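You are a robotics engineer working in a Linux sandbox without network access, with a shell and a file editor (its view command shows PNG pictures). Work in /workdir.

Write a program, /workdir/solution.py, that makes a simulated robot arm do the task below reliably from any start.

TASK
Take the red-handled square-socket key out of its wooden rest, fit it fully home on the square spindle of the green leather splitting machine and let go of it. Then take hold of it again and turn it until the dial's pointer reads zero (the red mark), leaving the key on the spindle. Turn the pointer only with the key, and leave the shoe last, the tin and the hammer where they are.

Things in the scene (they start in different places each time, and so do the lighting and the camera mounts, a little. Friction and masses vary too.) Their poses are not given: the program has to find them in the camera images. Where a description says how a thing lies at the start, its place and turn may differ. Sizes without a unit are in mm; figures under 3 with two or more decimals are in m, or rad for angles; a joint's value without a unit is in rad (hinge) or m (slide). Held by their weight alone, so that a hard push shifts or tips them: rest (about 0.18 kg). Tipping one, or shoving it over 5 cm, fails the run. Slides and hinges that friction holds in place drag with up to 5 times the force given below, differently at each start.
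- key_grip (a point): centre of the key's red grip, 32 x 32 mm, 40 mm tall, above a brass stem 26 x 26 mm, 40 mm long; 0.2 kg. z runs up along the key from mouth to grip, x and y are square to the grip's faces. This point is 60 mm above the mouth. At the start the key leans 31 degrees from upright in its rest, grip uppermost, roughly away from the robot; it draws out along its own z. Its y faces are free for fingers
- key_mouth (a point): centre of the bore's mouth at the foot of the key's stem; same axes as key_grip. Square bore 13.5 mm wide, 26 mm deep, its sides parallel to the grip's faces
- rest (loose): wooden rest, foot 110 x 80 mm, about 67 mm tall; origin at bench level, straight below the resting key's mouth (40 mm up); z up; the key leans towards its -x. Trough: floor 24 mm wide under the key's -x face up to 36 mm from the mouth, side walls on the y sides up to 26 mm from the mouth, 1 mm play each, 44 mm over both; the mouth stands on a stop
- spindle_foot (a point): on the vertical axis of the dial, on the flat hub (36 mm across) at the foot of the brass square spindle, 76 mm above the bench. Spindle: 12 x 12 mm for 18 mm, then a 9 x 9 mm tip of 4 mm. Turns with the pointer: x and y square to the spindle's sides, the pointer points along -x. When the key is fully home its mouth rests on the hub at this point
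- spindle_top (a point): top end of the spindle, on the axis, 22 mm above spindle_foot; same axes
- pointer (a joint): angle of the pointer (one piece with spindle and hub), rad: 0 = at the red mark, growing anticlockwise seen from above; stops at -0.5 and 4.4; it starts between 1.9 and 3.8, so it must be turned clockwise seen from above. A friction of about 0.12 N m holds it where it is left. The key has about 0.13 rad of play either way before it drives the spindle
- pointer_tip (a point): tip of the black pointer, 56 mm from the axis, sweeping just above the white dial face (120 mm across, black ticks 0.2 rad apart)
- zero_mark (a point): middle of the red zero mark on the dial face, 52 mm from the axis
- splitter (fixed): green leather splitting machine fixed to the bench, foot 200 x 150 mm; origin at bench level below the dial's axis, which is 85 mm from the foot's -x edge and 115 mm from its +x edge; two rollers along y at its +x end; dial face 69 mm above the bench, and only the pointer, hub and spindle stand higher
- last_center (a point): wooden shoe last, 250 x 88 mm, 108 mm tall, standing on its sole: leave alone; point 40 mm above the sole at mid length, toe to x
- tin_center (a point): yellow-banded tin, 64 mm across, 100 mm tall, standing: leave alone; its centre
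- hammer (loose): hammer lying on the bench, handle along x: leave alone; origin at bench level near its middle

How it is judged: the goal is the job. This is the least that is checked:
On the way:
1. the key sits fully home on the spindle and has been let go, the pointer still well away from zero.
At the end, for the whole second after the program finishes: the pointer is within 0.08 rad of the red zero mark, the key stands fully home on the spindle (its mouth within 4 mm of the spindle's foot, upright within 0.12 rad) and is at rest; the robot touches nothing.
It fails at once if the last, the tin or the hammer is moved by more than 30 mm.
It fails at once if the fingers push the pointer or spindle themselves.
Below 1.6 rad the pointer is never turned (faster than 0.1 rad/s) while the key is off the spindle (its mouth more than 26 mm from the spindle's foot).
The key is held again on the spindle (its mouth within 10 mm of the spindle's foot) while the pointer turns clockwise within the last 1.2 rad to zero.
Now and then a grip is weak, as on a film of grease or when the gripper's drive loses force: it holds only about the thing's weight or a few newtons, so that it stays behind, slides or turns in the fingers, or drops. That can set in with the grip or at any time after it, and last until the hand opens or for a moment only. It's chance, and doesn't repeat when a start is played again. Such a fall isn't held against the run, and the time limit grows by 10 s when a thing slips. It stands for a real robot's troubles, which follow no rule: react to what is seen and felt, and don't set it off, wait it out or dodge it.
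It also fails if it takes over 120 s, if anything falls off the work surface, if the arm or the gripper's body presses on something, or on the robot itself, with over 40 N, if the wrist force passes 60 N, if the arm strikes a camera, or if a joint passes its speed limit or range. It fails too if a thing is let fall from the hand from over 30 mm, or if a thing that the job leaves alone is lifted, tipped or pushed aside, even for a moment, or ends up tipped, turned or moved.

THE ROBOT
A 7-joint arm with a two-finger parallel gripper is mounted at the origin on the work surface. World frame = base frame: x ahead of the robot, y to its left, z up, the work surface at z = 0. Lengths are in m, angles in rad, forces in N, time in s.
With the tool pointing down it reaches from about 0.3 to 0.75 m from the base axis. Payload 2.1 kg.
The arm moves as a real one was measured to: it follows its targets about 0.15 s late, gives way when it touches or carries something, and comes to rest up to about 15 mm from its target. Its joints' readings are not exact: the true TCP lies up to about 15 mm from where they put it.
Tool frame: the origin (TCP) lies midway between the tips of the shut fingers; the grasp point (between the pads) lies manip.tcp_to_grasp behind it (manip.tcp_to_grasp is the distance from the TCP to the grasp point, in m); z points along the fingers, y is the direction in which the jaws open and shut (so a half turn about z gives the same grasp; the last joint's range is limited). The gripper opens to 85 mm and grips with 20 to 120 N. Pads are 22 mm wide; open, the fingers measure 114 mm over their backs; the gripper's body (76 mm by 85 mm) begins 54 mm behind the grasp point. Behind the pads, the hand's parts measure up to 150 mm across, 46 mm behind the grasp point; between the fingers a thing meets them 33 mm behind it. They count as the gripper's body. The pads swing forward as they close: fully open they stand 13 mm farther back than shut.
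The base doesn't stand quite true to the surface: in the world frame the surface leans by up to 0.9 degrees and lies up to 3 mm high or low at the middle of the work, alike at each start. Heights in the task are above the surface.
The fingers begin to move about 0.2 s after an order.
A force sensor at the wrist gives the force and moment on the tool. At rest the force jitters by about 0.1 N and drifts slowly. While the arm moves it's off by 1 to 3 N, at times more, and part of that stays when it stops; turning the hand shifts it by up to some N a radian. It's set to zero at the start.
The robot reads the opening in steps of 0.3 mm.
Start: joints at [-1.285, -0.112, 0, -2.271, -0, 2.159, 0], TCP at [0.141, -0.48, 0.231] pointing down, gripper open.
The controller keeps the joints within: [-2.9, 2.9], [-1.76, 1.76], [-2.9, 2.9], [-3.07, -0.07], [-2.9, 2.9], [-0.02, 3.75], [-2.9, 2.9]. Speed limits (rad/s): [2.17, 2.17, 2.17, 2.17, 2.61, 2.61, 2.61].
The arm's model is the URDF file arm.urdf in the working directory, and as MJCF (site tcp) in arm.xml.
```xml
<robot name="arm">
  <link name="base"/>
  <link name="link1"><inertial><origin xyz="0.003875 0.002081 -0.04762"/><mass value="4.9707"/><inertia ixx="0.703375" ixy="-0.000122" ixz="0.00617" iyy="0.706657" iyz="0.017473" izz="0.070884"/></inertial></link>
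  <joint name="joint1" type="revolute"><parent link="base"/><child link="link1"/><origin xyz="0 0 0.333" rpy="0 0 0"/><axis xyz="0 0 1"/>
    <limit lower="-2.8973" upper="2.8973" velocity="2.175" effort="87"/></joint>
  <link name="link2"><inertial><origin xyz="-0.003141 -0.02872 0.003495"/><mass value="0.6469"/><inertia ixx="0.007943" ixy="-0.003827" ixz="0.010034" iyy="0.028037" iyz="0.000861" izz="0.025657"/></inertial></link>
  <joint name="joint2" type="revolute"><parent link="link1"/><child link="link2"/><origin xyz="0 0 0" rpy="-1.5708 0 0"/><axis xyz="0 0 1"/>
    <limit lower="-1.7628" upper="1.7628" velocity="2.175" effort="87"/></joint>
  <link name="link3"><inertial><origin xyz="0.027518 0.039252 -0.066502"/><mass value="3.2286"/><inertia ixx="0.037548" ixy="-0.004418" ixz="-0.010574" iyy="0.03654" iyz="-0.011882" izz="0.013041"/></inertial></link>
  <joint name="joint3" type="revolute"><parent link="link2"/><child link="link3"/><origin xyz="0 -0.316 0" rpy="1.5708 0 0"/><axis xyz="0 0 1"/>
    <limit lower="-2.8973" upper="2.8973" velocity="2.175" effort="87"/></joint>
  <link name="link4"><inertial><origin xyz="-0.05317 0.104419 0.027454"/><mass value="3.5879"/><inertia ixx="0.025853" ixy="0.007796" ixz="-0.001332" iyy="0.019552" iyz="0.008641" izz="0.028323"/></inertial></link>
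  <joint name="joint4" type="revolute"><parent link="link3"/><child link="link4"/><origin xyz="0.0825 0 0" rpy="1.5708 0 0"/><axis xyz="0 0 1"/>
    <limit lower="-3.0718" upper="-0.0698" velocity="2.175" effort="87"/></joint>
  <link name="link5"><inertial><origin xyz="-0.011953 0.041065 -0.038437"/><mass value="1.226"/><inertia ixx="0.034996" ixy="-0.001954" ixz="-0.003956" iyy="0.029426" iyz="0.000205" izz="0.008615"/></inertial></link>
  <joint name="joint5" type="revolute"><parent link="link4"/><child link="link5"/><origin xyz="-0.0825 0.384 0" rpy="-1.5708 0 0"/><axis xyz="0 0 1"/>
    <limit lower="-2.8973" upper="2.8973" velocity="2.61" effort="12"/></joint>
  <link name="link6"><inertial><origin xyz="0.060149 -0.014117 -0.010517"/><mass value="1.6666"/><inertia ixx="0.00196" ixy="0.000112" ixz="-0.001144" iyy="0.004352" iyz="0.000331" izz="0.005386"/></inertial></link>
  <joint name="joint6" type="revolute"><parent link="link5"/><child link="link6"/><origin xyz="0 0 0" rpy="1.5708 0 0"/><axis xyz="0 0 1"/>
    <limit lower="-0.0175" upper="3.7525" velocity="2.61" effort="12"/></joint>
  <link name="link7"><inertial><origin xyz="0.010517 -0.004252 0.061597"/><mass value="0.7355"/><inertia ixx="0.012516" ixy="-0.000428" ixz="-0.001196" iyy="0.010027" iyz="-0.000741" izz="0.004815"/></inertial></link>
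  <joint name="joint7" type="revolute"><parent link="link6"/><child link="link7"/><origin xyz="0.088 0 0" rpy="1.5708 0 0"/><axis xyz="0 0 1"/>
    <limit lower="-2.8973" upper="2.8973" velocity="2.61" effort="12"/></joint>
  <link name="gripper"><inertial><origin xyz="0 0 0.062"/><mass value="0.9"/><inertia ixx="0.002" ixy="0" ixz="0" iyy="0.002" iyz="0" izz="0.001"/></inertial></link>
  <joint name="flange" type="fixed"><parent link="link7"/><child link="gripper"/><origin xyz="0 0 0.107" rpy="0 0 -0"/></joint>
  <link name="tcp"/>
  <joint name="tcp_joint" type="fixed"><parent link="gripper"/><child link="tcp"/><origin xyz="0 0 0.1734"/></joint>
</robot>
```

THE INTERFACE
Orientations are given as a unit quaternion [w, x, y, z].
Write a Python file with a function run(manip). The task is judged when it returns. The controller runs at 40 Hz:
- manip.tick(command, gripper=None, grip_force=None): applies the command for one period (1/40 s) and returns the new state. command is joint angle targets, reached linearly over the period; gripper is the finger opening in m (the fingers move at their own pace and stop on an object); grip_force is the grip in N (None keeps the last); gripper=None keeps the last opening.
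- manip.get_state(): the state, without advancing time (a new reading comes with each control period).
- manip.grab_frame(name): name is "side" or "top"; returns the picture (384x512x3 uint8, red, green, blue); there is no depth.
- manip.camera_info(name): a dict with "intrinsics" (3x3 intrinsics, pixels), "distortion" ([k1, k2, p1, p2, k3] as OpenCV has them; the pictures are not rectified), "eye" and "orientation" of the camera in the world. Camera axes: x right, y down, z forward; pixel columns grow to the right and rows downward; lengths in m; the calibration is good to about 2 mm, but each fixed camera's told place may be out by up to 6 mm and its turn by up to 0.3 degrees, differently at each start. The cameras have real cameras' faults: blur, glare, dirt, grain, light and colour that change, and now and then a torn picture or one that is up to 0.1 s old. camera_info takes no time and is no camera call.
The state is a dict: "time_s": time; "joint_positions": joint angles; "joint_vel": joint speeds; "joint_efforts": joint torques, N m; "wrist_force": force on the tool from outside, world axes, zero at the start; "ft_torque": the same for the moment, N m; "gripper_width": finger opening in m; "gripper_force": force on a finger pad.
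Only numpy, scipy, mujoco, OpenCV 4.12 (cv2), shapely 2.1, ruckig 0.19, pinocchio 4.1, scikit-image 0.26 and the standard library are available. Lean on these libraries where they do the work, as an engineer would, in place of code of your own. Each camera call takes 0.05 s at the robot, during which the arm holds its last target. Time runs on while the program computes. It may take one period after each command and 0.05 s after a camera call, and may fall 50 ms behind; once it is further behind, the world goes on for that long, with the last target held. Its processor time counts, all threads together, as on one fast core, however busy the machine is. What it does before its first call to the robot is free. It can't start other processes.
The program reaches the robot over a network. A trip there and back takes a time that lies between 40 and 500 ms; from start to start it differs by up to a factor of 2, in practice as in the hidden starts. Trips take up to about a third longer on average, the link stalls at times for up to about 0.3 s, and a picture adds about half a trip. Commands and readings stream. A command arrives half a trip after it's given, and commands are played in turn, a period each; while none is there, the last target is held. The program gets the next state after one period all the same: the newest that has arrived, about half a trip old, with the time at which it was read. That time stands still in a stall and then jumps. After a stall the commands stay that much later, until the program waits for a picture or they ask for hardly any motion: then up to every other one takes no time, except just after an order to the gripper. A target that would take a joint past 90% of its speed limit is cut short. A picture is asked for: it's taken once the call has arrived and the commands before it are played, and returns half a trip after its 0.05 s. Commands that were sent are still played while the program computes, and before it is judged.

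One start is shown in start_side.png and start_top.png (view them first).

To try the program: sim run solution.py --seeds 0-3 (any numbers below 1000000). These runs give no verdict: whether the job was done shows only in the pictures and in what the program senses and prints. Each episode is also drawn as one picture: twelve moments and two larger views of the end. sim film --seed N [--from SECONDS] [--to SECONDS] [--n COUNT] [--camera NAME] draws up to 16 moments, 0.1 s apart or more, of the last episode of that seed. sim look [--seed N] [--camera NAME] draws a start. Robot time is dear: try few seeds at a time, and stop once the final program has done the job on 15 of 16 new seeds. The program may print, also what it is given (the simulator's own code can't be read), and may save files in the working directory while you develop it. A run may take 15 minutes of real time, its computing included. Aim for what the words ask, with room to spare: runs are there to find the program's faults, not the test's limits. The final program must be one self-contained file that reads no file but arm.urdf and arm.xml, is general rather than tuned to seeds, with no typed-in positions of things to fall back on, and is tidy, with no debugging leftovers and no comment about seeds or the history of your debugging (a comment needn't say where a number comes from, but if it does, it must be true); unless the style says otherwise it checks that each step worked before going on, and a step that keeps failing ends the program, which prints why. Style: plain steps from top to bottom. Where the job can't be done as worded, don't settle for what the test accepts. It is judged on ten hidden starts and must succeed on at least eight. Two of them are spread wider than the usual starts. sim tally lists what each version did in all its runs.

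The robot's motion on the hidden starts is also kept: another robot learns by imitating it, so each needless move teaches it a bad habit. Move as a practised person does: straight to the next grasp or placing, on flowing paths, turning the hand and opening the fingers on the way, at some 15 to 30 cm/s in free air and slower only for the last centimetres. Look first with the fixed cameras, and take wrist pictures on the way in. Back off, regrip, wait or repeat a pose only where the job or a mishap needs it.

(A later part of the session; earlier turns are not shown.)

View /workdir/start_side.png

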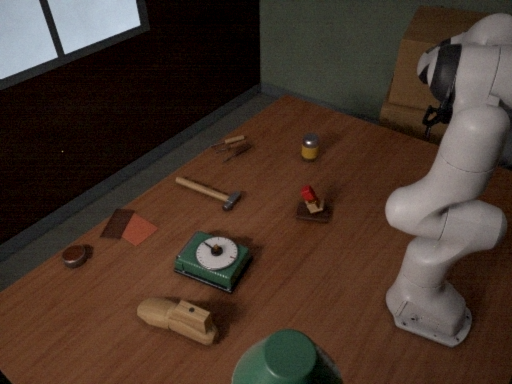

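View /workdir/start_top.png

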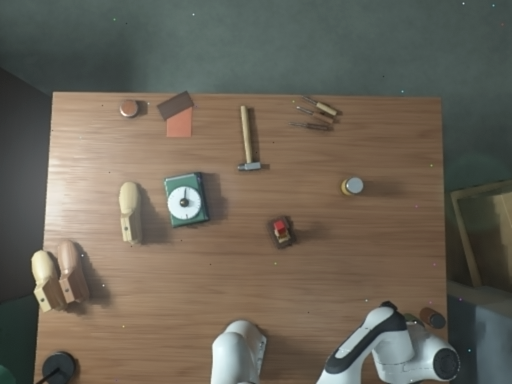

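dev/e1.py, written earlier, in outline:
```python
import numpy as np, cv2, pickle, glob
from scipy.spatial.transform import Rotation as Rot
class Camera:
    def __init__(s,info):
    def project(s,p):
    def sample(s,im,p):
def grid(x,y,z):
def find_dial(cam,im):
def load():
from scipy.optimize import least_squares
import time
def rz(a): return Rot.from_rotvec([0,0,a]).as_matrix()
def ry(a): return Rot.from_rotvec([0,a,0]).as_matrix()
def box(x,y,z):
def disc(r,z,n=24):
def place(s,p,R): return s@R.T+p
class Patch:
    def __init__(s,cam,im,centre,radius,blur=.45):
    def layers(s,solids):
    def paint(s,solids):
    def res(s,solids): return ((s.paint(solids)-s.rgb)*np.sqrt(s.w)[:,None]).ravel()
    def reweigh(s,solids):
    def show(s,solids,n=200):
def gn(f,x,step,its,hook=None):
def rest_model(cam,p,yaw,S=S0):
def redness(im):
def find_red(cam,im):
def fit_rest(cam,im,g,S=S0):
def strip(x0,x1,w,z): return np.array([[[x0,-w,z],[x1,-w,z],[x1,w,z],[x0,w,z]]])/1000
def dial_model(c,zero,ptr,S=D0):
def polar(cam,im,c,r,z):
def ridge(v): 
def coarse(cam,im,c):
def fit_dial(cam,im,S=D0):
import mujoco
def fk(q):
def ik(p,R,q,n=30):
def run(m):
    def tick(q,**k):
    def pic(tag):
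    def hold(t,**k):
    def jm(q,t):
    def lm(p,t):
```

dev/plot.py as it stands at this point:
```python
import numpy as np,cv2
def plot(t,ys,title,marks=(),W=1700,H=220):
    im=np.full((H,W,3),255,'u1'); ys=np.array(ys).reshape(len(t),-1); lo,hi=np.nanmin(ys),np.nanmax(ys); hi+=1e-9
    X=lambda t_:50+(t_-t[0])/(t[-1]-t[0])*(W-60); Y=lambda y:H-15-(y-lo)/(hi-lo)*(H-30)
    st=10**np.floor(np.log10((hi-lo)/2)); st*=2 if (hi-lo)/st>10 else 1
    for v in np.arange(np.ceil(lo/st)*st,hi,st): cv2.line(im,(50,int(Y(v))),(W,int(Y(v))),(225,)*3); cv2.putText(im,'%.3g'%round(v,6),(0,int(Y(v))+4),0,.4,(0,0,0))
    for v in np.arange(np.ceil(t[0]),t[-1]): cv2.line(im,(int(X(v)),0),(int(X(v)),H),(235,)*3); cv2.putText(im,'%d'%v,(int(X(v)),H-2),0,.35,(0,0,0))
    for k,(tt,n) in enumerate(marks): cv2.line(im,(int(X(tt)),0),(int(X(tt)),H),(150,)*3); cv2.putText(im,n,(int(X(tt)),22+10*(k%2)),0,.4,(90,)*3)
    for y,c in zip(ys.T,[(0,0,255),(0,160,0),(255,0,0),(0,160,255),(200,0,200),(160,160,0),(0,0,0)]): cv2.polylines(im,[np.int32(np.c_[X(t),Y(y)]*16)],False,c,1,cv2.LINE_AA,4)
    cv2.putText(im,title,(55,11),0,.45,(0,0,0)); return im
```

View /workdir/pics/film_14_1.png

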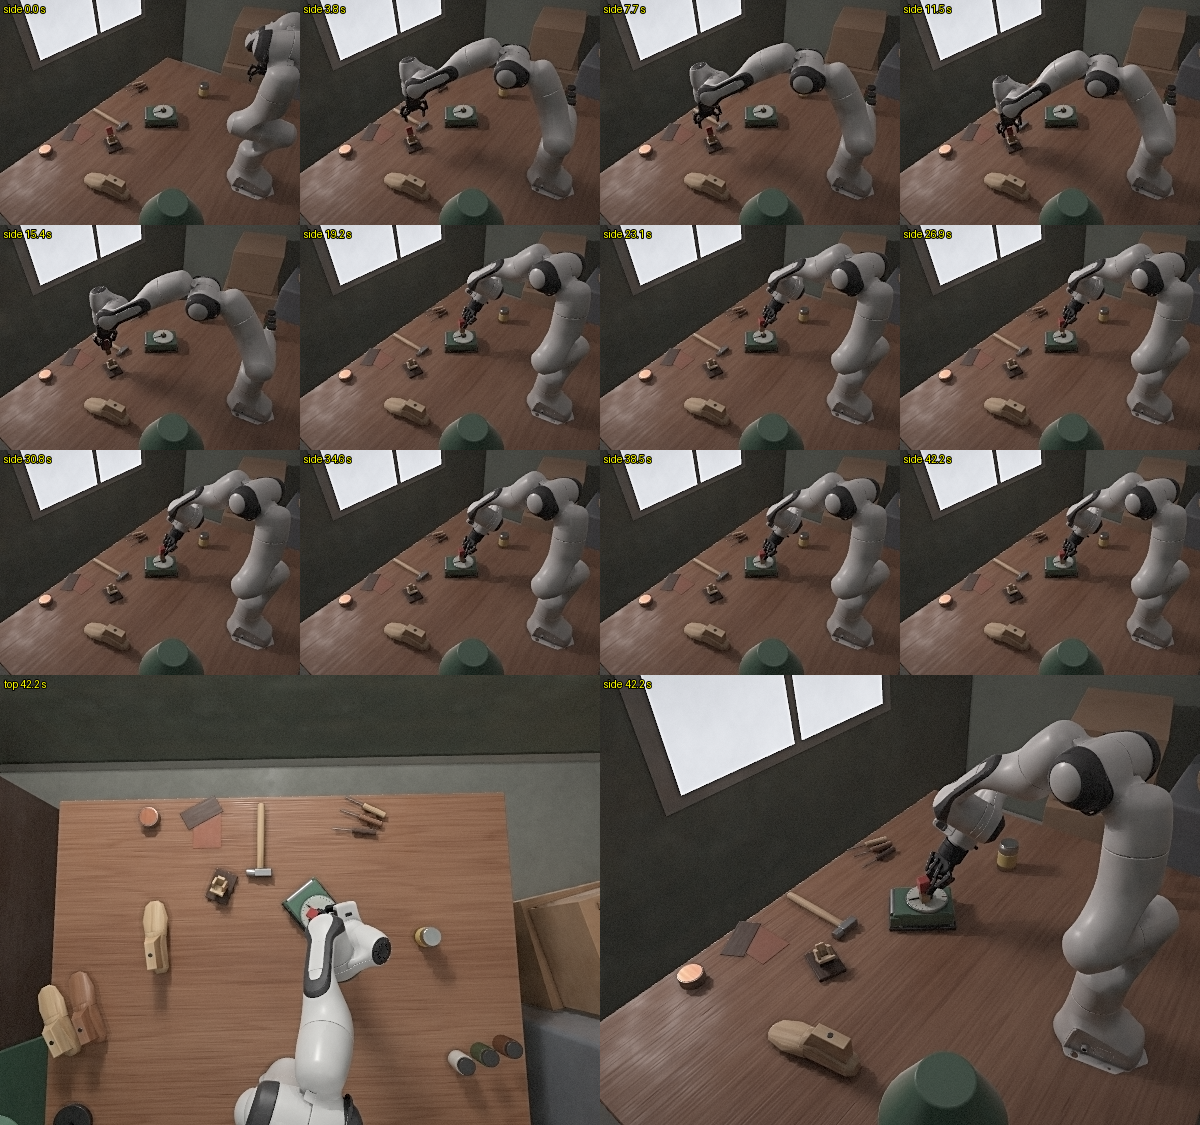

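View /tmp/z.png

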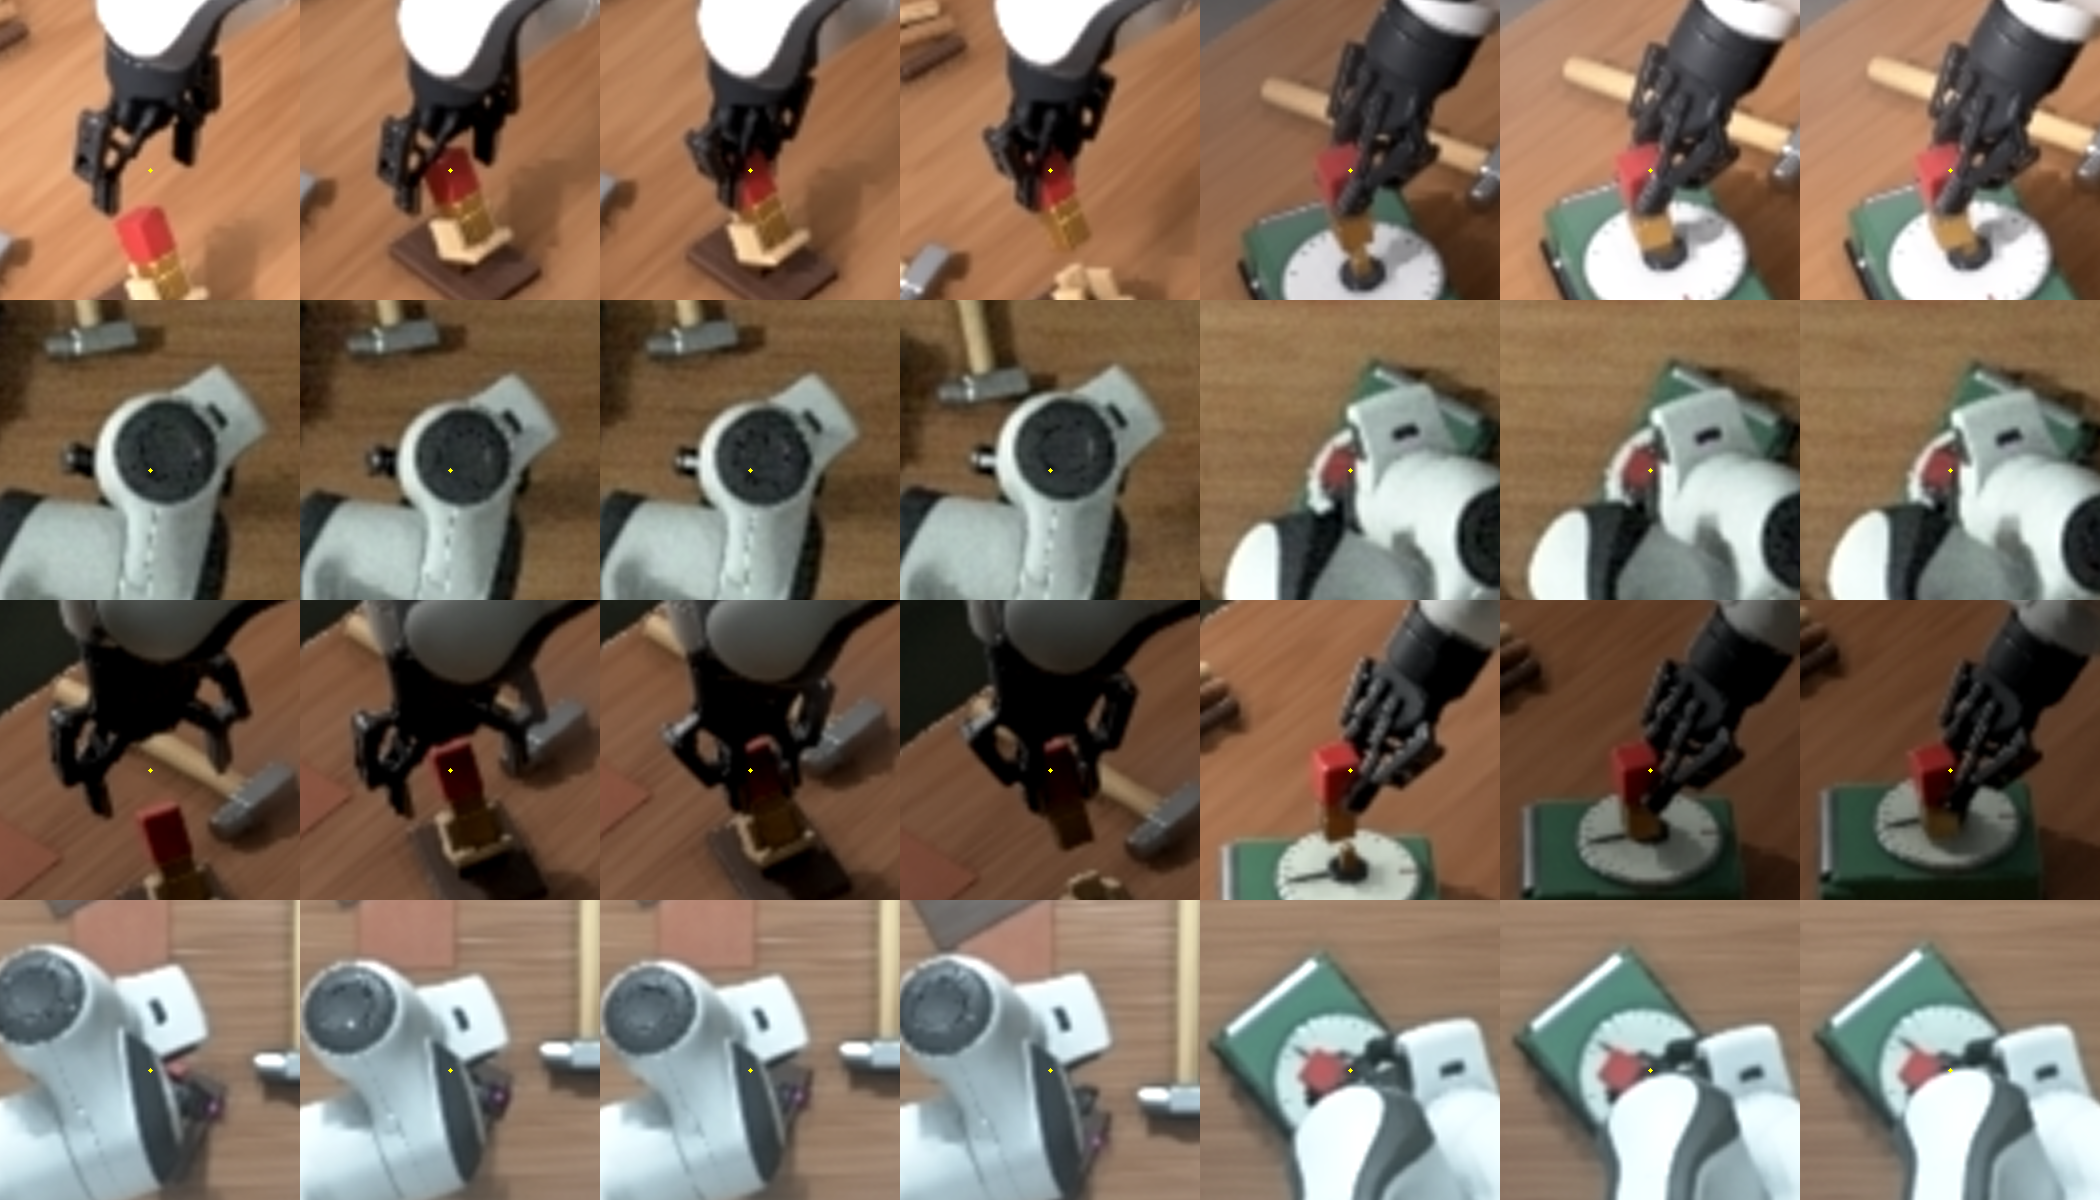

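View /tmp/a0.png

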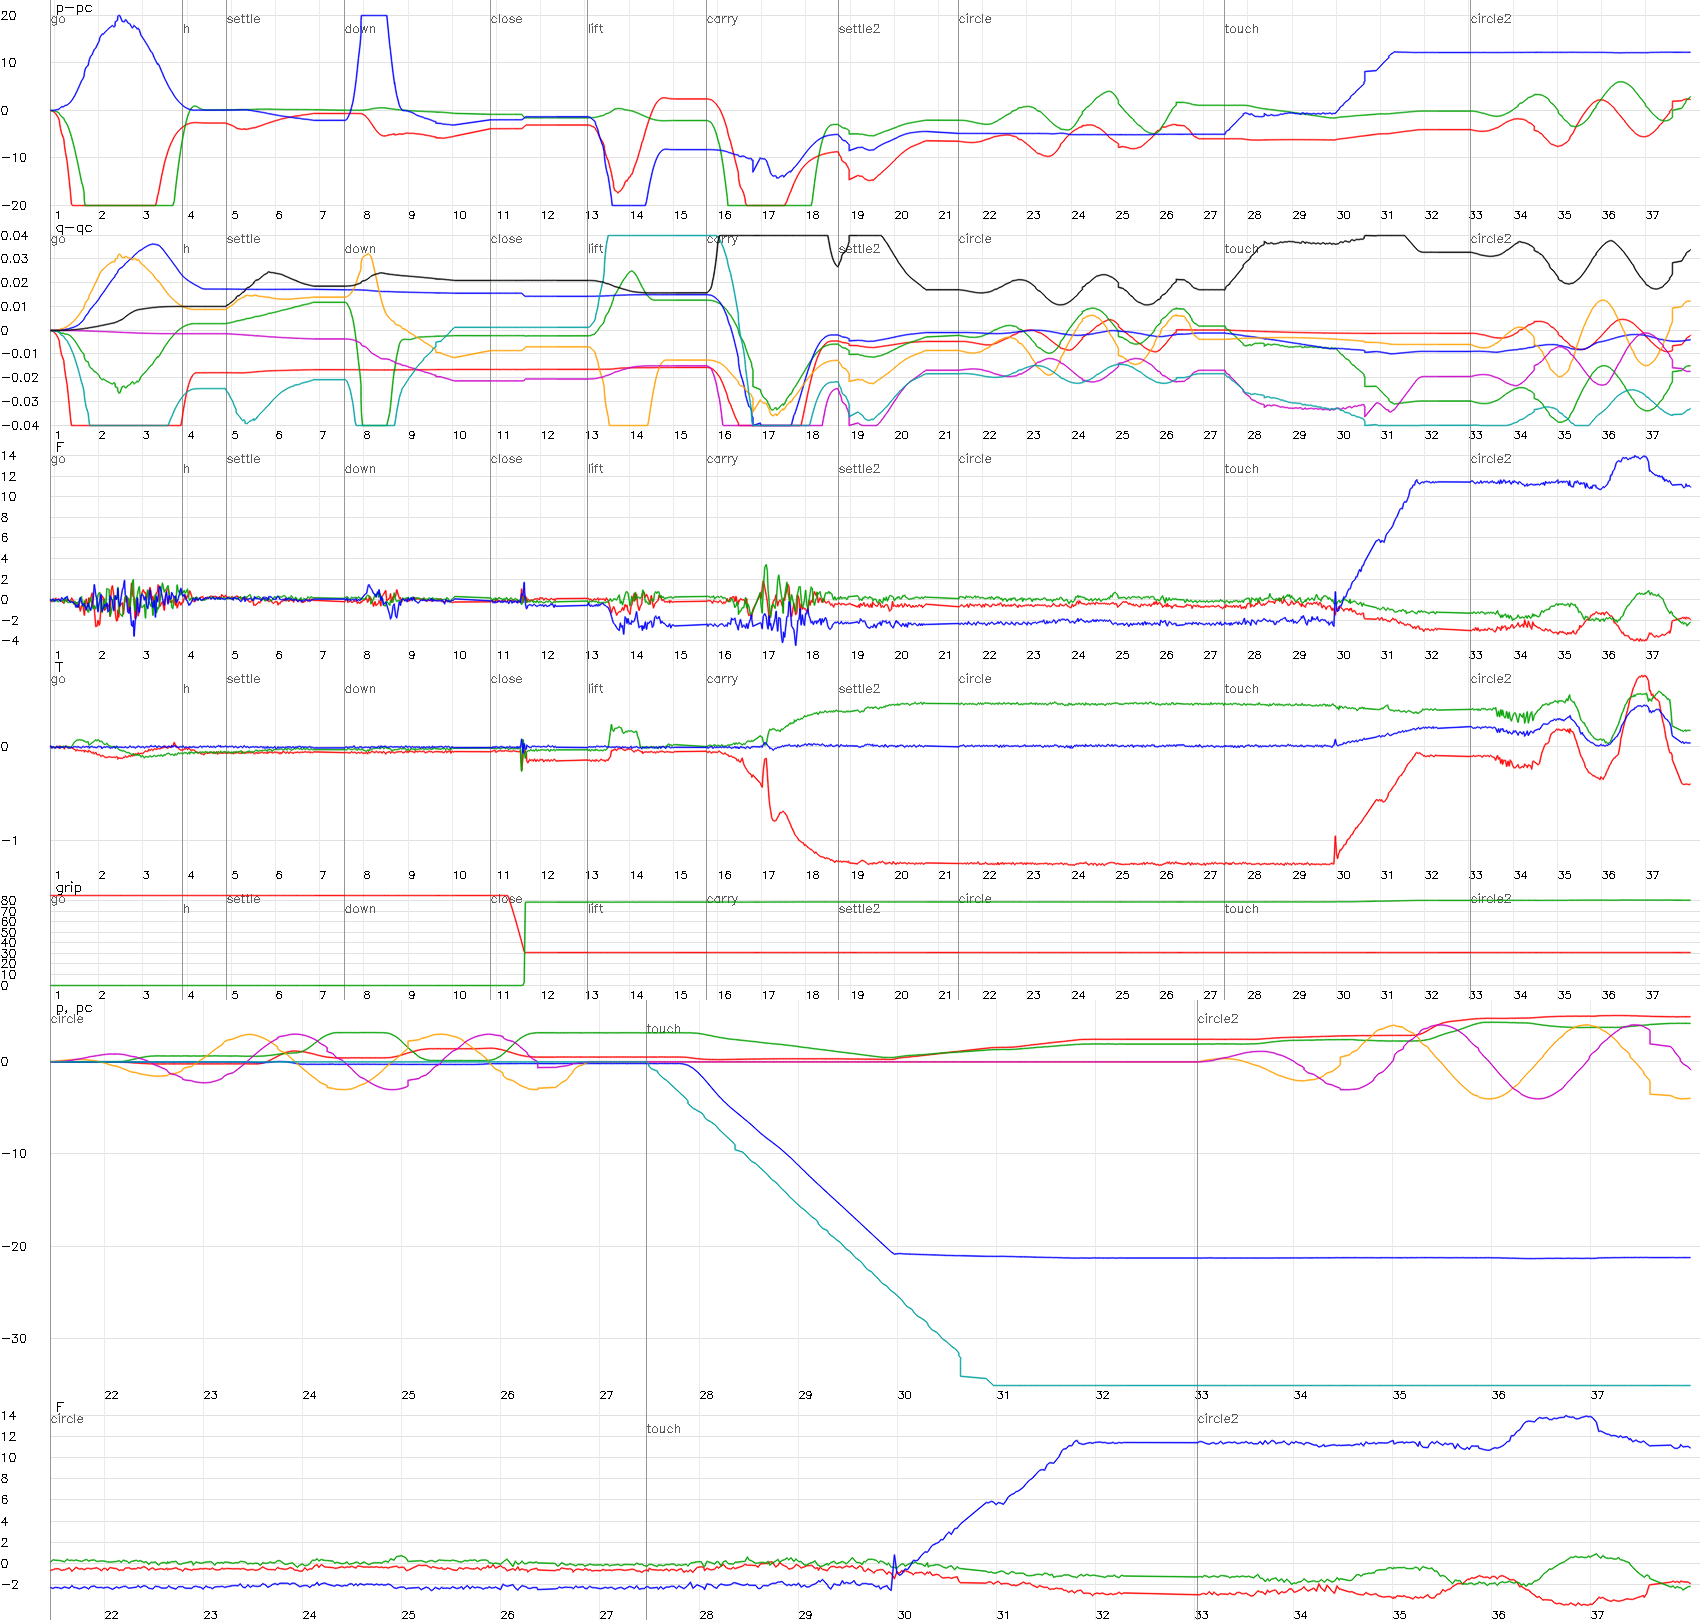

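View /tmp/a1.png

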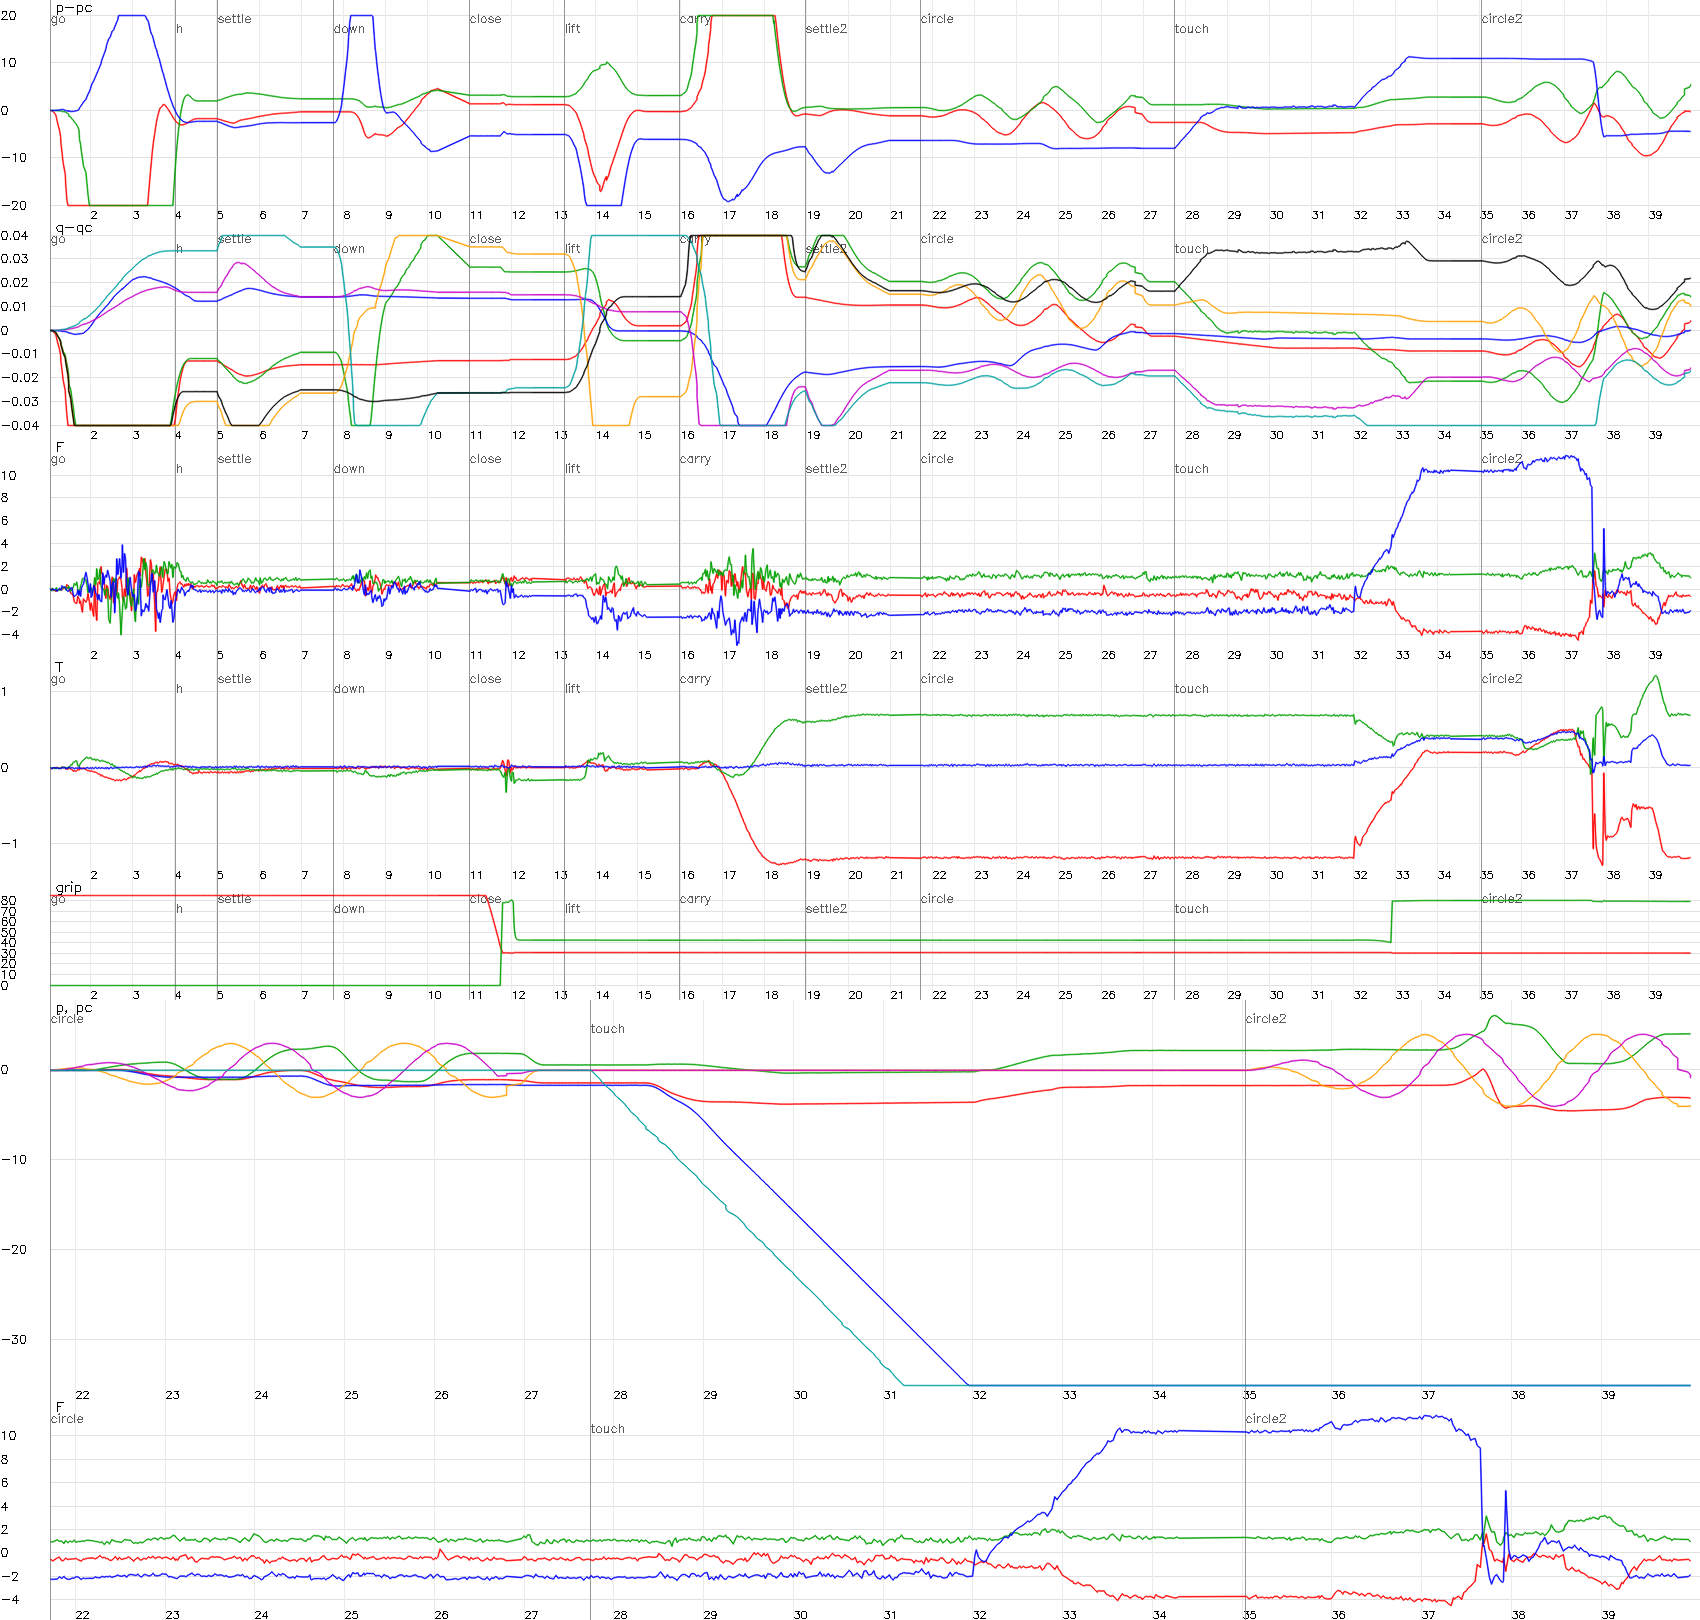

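```bash
cd /workdir; cat > dev/a2.py <<'E'
import sys; sys.path.insert(0,'dev')
from e1 import *; from plot import plot
np.set_printoptions(suppress=True,precision=3,linewidth=200)
for n,f in enumerate(sorted(glob.glob('dev/data/e*.pkl'))):
    d=pickle.load(open(f,'rb')); L=d['L']; t=np.array([s['time_s'] for _,_,s in L]); g=lambda k:np.array([s[k] for _,_,s in L])
    qc=np.array([q for _,q,_ in L]); q=g('joint_positions'); v=g('joint_vel'); tau=g('joint_efforts'); F=g('wrist_force')
    G=[];Js=[];Ms=[]
    for a in q:
        p,R,J=fk(a); DD.qvel[:]=0; mujoco.mj_forward(M,DD); G.append(DD.qfrc_bias.copy()); mujoco.mj_jac(M,DD,J[:3],J[3:],p-.1547*R[:,2],M.site_bodyid[0]); Js.append(J)
    u=tau-np.array(G); Js=np.array(Js)
    best=[]
    for lag in range(0,14):
        e=np.roll(qc,lag,0)-q; rows=[];y=[]
        for i in range(30,len(t)):
            if abs(v[i]).max()>.08 or abs(qc[i]-qc[i-14]).max()>.03: continue
            J=Js[i]; rows.append(np.c_[np.diag(e[i]),J[:3].T@J[:3]@e[i],J[3:].T@J[3:]@e[i],np.eye(7)]); y.append(u[i])
        A_=np.vstack(rows); y=np.concatenate(y); x=np.linalg.lstsq(A_,y,rcond=None)[0]; best.append((np.std(A_@x-y),lag,x))
    print(min(best,key=lambda b:b[0]))
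    mk=[(t[i],L[i][0]) for i in range(len(L)) if i==0 or L[i][0]!=L[i-1][0]]
    from scipy.ndimage import uniform_filter1d as U
    vv=np.gradient(q,axis=0)*40
    cv2.imwrite('/tmp/a%d.png'%n,np.vstack([plot(t,np.c_[np.clip(U(u[:,j],3),-4,4),np.clip(vv[:,j]*50,-1,1)],'u%d'%j,mk) for j in range(7)]))
    print(np.std(np.diff(q[130:150],axis=0),0)*1e6,np.diff(t)[:60])
E
python dev/a2.py
```

View /tmp/a1.png

```text
(np.float64(0.12021572607089484), 13, array([ 48.169,  32.342,  43.014,  20.929,  31.286,  24.426,   8.159, 724.994,  14.762,  -0.196,   0.278,  -0.126,   0.011,   0.038,  -0.034,  -0.086]))
[ 78.749  11.033 121.978  10.633  11.06   17.236   7.009] [0.008 0.025 0.025 0.033 0.025 0.025 0.033 0.025 0.008 0.017 0.025 0.05  0.017 0.025 0.033 0.025 0.025 0.025 0.025 0.025 0.025 0.025 0.025 0.025 0.025 0.025 0.025 0.025 0.033 0.025 0.008 0.017 0.025
 0.042 0.017 0.017 0.025 0.033 0.025 0.025 0.033 0.025 0.025 0.025 0.017 0.025 0.025 0.033 0.025 0.025 0.025 0.025 0.025 0.025 0.025 0.025 0.033 0.025 0.008 0.025]
(np.float64(0.10651474537396714), 13, array([ 27.356,  25.697,  57.123,  24.667,  33.299,  23.656,   8.489, 749.795,  16.284,   0.033,   0.29 ,   0.018,  -0.046,   0.006,  -0.058,  -0.051]))
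[ 25.671  78.65  136.46  124.075   9.959   8.509   9.723] [0.025 0.017 0.025 0.033 0.025 0.017 0.017 0.025 0.033 0.025 0.008 0.025 0.025 0.05  0.017 0.025 0.025 0.017 0.    0.05  0.025 0.033 0.025 0.033 0.025 0.025 0.025 0.008 0.008 0.025 0.017 0.025 0.025
 0.058 0.025 0.025 0.033 0.025 0.017 0.025 0.033 0.025 0.025 0.025 0.025 0.025 0.025 0.025 0.017 0.025 0.025 0.025 0.025 0.017 0.025 0.025 0.033 0.025 0.025 0.033]
```

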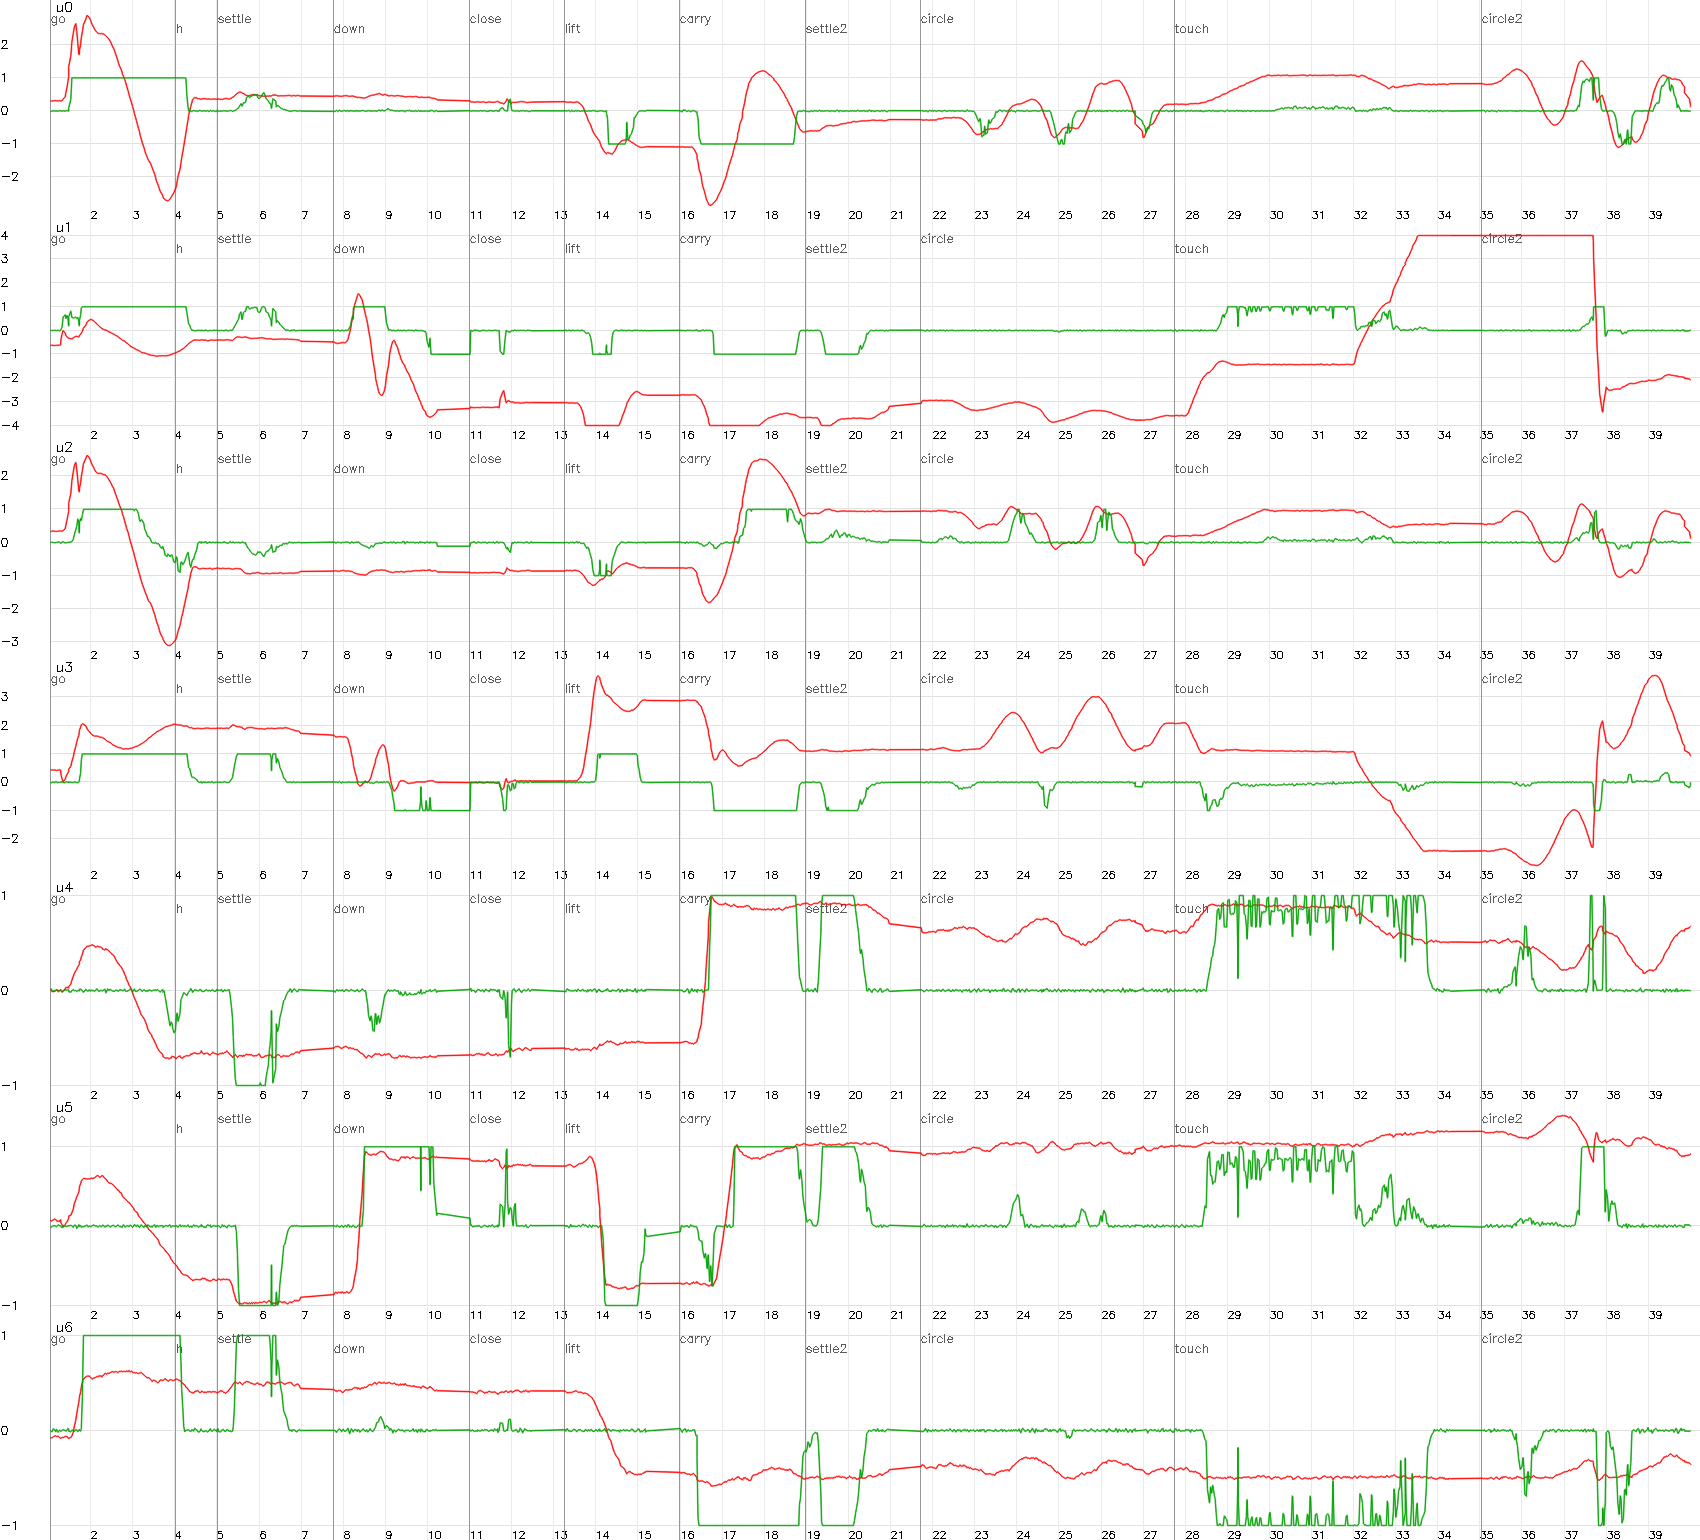

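```bash
cd /workdir; cat > dev/a3.py <<'E'
import sys; sys.path.insert(0,'dev')
from e1 import *
from scipy.signal import savgol_filter as SG
np.set_printoptions(suppress=True,precision=2,linewidth=200)
for n,f in enumerate(sorted(glob.glob('dev/data/e*.pkl'))):
    d=pickle.load(open(f,'rb')); L=d['L']; t=np.array([s['time_s'] for _,_,s in L]); g=lambda k:np.array([s[k] for _,_,s in L]); tag=np.array([l[0] for l in L])
    qc=np.array([q for _,q,_ in L]); q=g('joint_positions'); v=g('joint_vel'); tau=g('joint_efforts'); F=g('wrist_force')
    acc=SG(v,9,2,deriv=1,delta=.025,axis=0); U=[];U0=[];Js=[]
    for i,a in enumerate(q):
        p,R,J=fk(a); DD.qvel[:]=v[i]; mujoco.mj_forward(M,DD); MM=np.zeros(7); mujoco.mj_mulM(M,DD,MM,acc[i]); U0.append(tau[i]-DD.qfrc_bias); U.append(tau[i]-DD.qfrc_bias-MM); mujoco.mj_jac(M,DD,J[:3],J[3:],p-.1547*R[:,2],M.site_bodyid[0]); Js.append(J)
    U=np.array(U);U0=np.array(U0);Js=np.array(Js); held=np.arange(len(t))>list(tag).index('lift')+20; ok=(F[:,2]<1)&(tag!='close')&(tag!='circle2')&~((tag=='touch')&(F[:,2]>-1.2))
    for j in range(7):
        m=ok&(abs(v[:,j])>.012); k=np.array([fk(a)[2][2,j] for a in q[m]])*2*held[m]
        A_=np.c_[np.sign(v[m,j]),v[m,j],Js[m,2,j],np.ones(m.sum())]; x=np.linalg.solve(A_.T@A_+np.diag([0,.1,.3,1]),A_.T@(U[m,j]-k)); print(j,m.sum(),x,np.std(A_@x-U[m,j]+k).round(2))
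    print('start',U0[:5].mean(0))
    Kq=np.array([40,30,50,25,35,25,10]); Kx=np.array([750]*3+[15]*3); Dq=np.array([4,6,5,5,3,2,1]); Dx=np.array([37]*3+[2]*3)
    for tg in('go','down','lift','carry'):
        o=[]
        for lag in range(4,20):
            I=np.nonzero(tag==tg)[0]; I=I[I>I[0]+lag]; e=np.roll(qc,lag,0)-q
            a=np.array([Kq*e[i]+Js[i].T@(Kx*(Js[i]@e[i])) for i in I]); b=np.array([Dq*v[i]+Js[i].T@(Dx*(Js[i]@v[i])) for i in I]); y=(U0[I]-U0[:5].mean(0)*0-a).ravel(); b=b.ravel()
            o.append((np.std(y+b).round(2),lag))
        print(tg,sorted(o)[:2])
    print([ (p[0],round(p[3]['time_s'],2)) for p in d['PI']])
E
python dev/a3.py
```

```text
0 214 [ 0.86  0.17  0.   -0.18] 0.3
1 271 [ 1.07  0.79  1.59 -0.45] 0.11
2 110 [ 0.74 -1.38 -0.18 -0.19] 0.29
3 252 [ 1.05 -0.94  0.8   0.64] 0.08
4 203 [0.72 0.09 0.04 0.  ] 0.03
5 329 [ 0.98 -0.35 -0.25 -0.  ] 0.08
6 221 [ 0.51 -0.08 -0.    0.01] 0.03
start [ 0.32 -0.62  0.34  0.42  0.01  0.08 -0.08]
go [(np.float64(0.84), 11), (np.float64(0.95), 12)]
down [(np.float64(0.21), 12), (np.float64(0.32), 11)]
lift [(np.float64(0.16), 12), (np.float64(0.25), 11)]
carry [(np.float64(1.22), 15), (np.float64(1.23), 16)]
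[('start', 0.28), ('start', 0.6), ('hover', 7.22), ('hover', 7.53), ('at', 10.47), ('at', 10.83), ('closed', 12.7), ('closed', 13.01), ('lifted', 15.36), ('lifted', 15.71), ('over', 21.07), ('over', 21.43), ('touch', 32.66), ('touch', 33.0), ('end', 38.52), ('end', 38.85)]
0 215 [ 0.88 -1.24  0.    0.01] 0.34
1 410 [ 1.3   0.42  1.58 -0.76] 0.17
2 148 [ 0.93  0.82  0.22 -0.09] 0.51
3 333 [ 0.9  -0.14  0.34  0.89] 0.11
4 287 [ 0.73  0.06 -0.02  0.05] 0.02
5 379 [ 0.97 -0.62 -0.36  0.01] 0.04
6 383 [ 0.52 -0.    0.    0.02] 0.03
start [ 0.31 -0.63  0.34  0.43 -0.    0.07 -0.07]
go [(np.float64(0.92), 13), (np.float64(1.89), 12)]
down [(np.float64(0.28), 11), (np.float64(0.33), 12)]
lift [(np.float64(0.25), 13), (np.float64(0.33), 12)]
carry [(np.float64(0.54), 12), (np.float64(1.02), 13)]
[('start', 0.24), ('start', 0.59), ('hover', 7.39), ('hover', 7.73), ('at', 10.63), ('at', 10.97), ('closed', 12.88), ('closed', 13.23), ('lifted', 15.53), ('lifted', 15.96), ('over', 21.33), ('over', 21.7), ('touch', 34.67), ('touch', 35.02), ('end', 40.47), ('end', 40.84)]
```

```bash
cd /workdir; cat > dev/a4.py <<'E'
import sys; sys.path.insert(0,'dev')
from e1 import *
from scipy.signal import savgol_filter as SG
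np.set_printoptions(suppress=True,precision=2,linewidth=200)
Kq=np.array([40,30,50,25,35,25,10]); Kx=np.array([750]*3+[15]*3); Dq=np.array([4,6,5,5,3,2,1]); Dx=np.array([37]*3+[2]*3)
for n,f in enumerate(sorted(glob.glob('dev/data/e*.pkl'))):
    d=pickle.load(open(f,'rb')); L=d['L']; t=np.array([s['time_s'] for _,_,s in L]); g=lambda k:np.array([s[k] for _,_,s in L]); tag=np.array([l[0] for l in L])
    qc=np.array([q for _,q,_ in L]); q=g('joint_positions'); v=g('joint_vel'); F=g('wrist_force'); e=np.roll(qc,12,0)-q; U=[];Jz=[]
    for i,a in enumerate(q):
        p,R,J=fk(a); Jz.append(J[2].copy()); mujoco.mj_jac(M,DD,J[:3],J[3:],p-.1547*R[:,2],M.site_bodyid[0]); U.append((Kq*e[i]+J.T@(Kx*(J@e[i])))-Dq*v[i]-J.T@(Dx*(J@v[i])))
    U=np.array(U);Jz=np.array(Jz); held=np.arange(len(t))>list(tag).index('lift')+20; U-=2*Jz*held[:,None]
    ok=(F[:,2]<1)&(tag!='close')&(tag!='circle2')&~((tag=='touch')&(F[:,2]>-1.2))&(abs(v).max(1)<.12)&(np.arange(len(t))>20)
    for j in range(7):
        a=np.median(U[ok&(v[:,j]>.008),j]); b=np.median(U[ok&(v[:,j]<-.008),j]); print(j,'fric %.2f bias %.2f Jz %.2f'%((a-b)/2,(a+b)/2,Jz[ok,j].mean()))
E
python dev/a4.py 2>/dev/null
```

```text
0 fric 0.91 bias -0.08 Jz 0.00
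1 fric nan bias nan Jz -0.58
2 fric 1.04 bias -0.14 Jz 0.02
3 fric 1.15 bias 1.12 Jz 0.45
4 fric nan bias nan Jz 0.02
5 fric 1.03 bias 0.05 Jz 0.08
6 fric nan bias nan Jz 0.00
0 fric 0.71 bias 0.03 Jz 0.00
1 fric 1.40 bias -1.99 Jz -0.59
2 fric 0.96 bias -0.10 Jz 0.01
3 fric 0.88 bias 1.10 Jz 0.44
4 fric 0.75 bias 0.05 Jz 0.04
5 fric 0.98 bias 0.05 Jz 0.05
6 fric 0.51 bias 0.05 Jz 0.00
```

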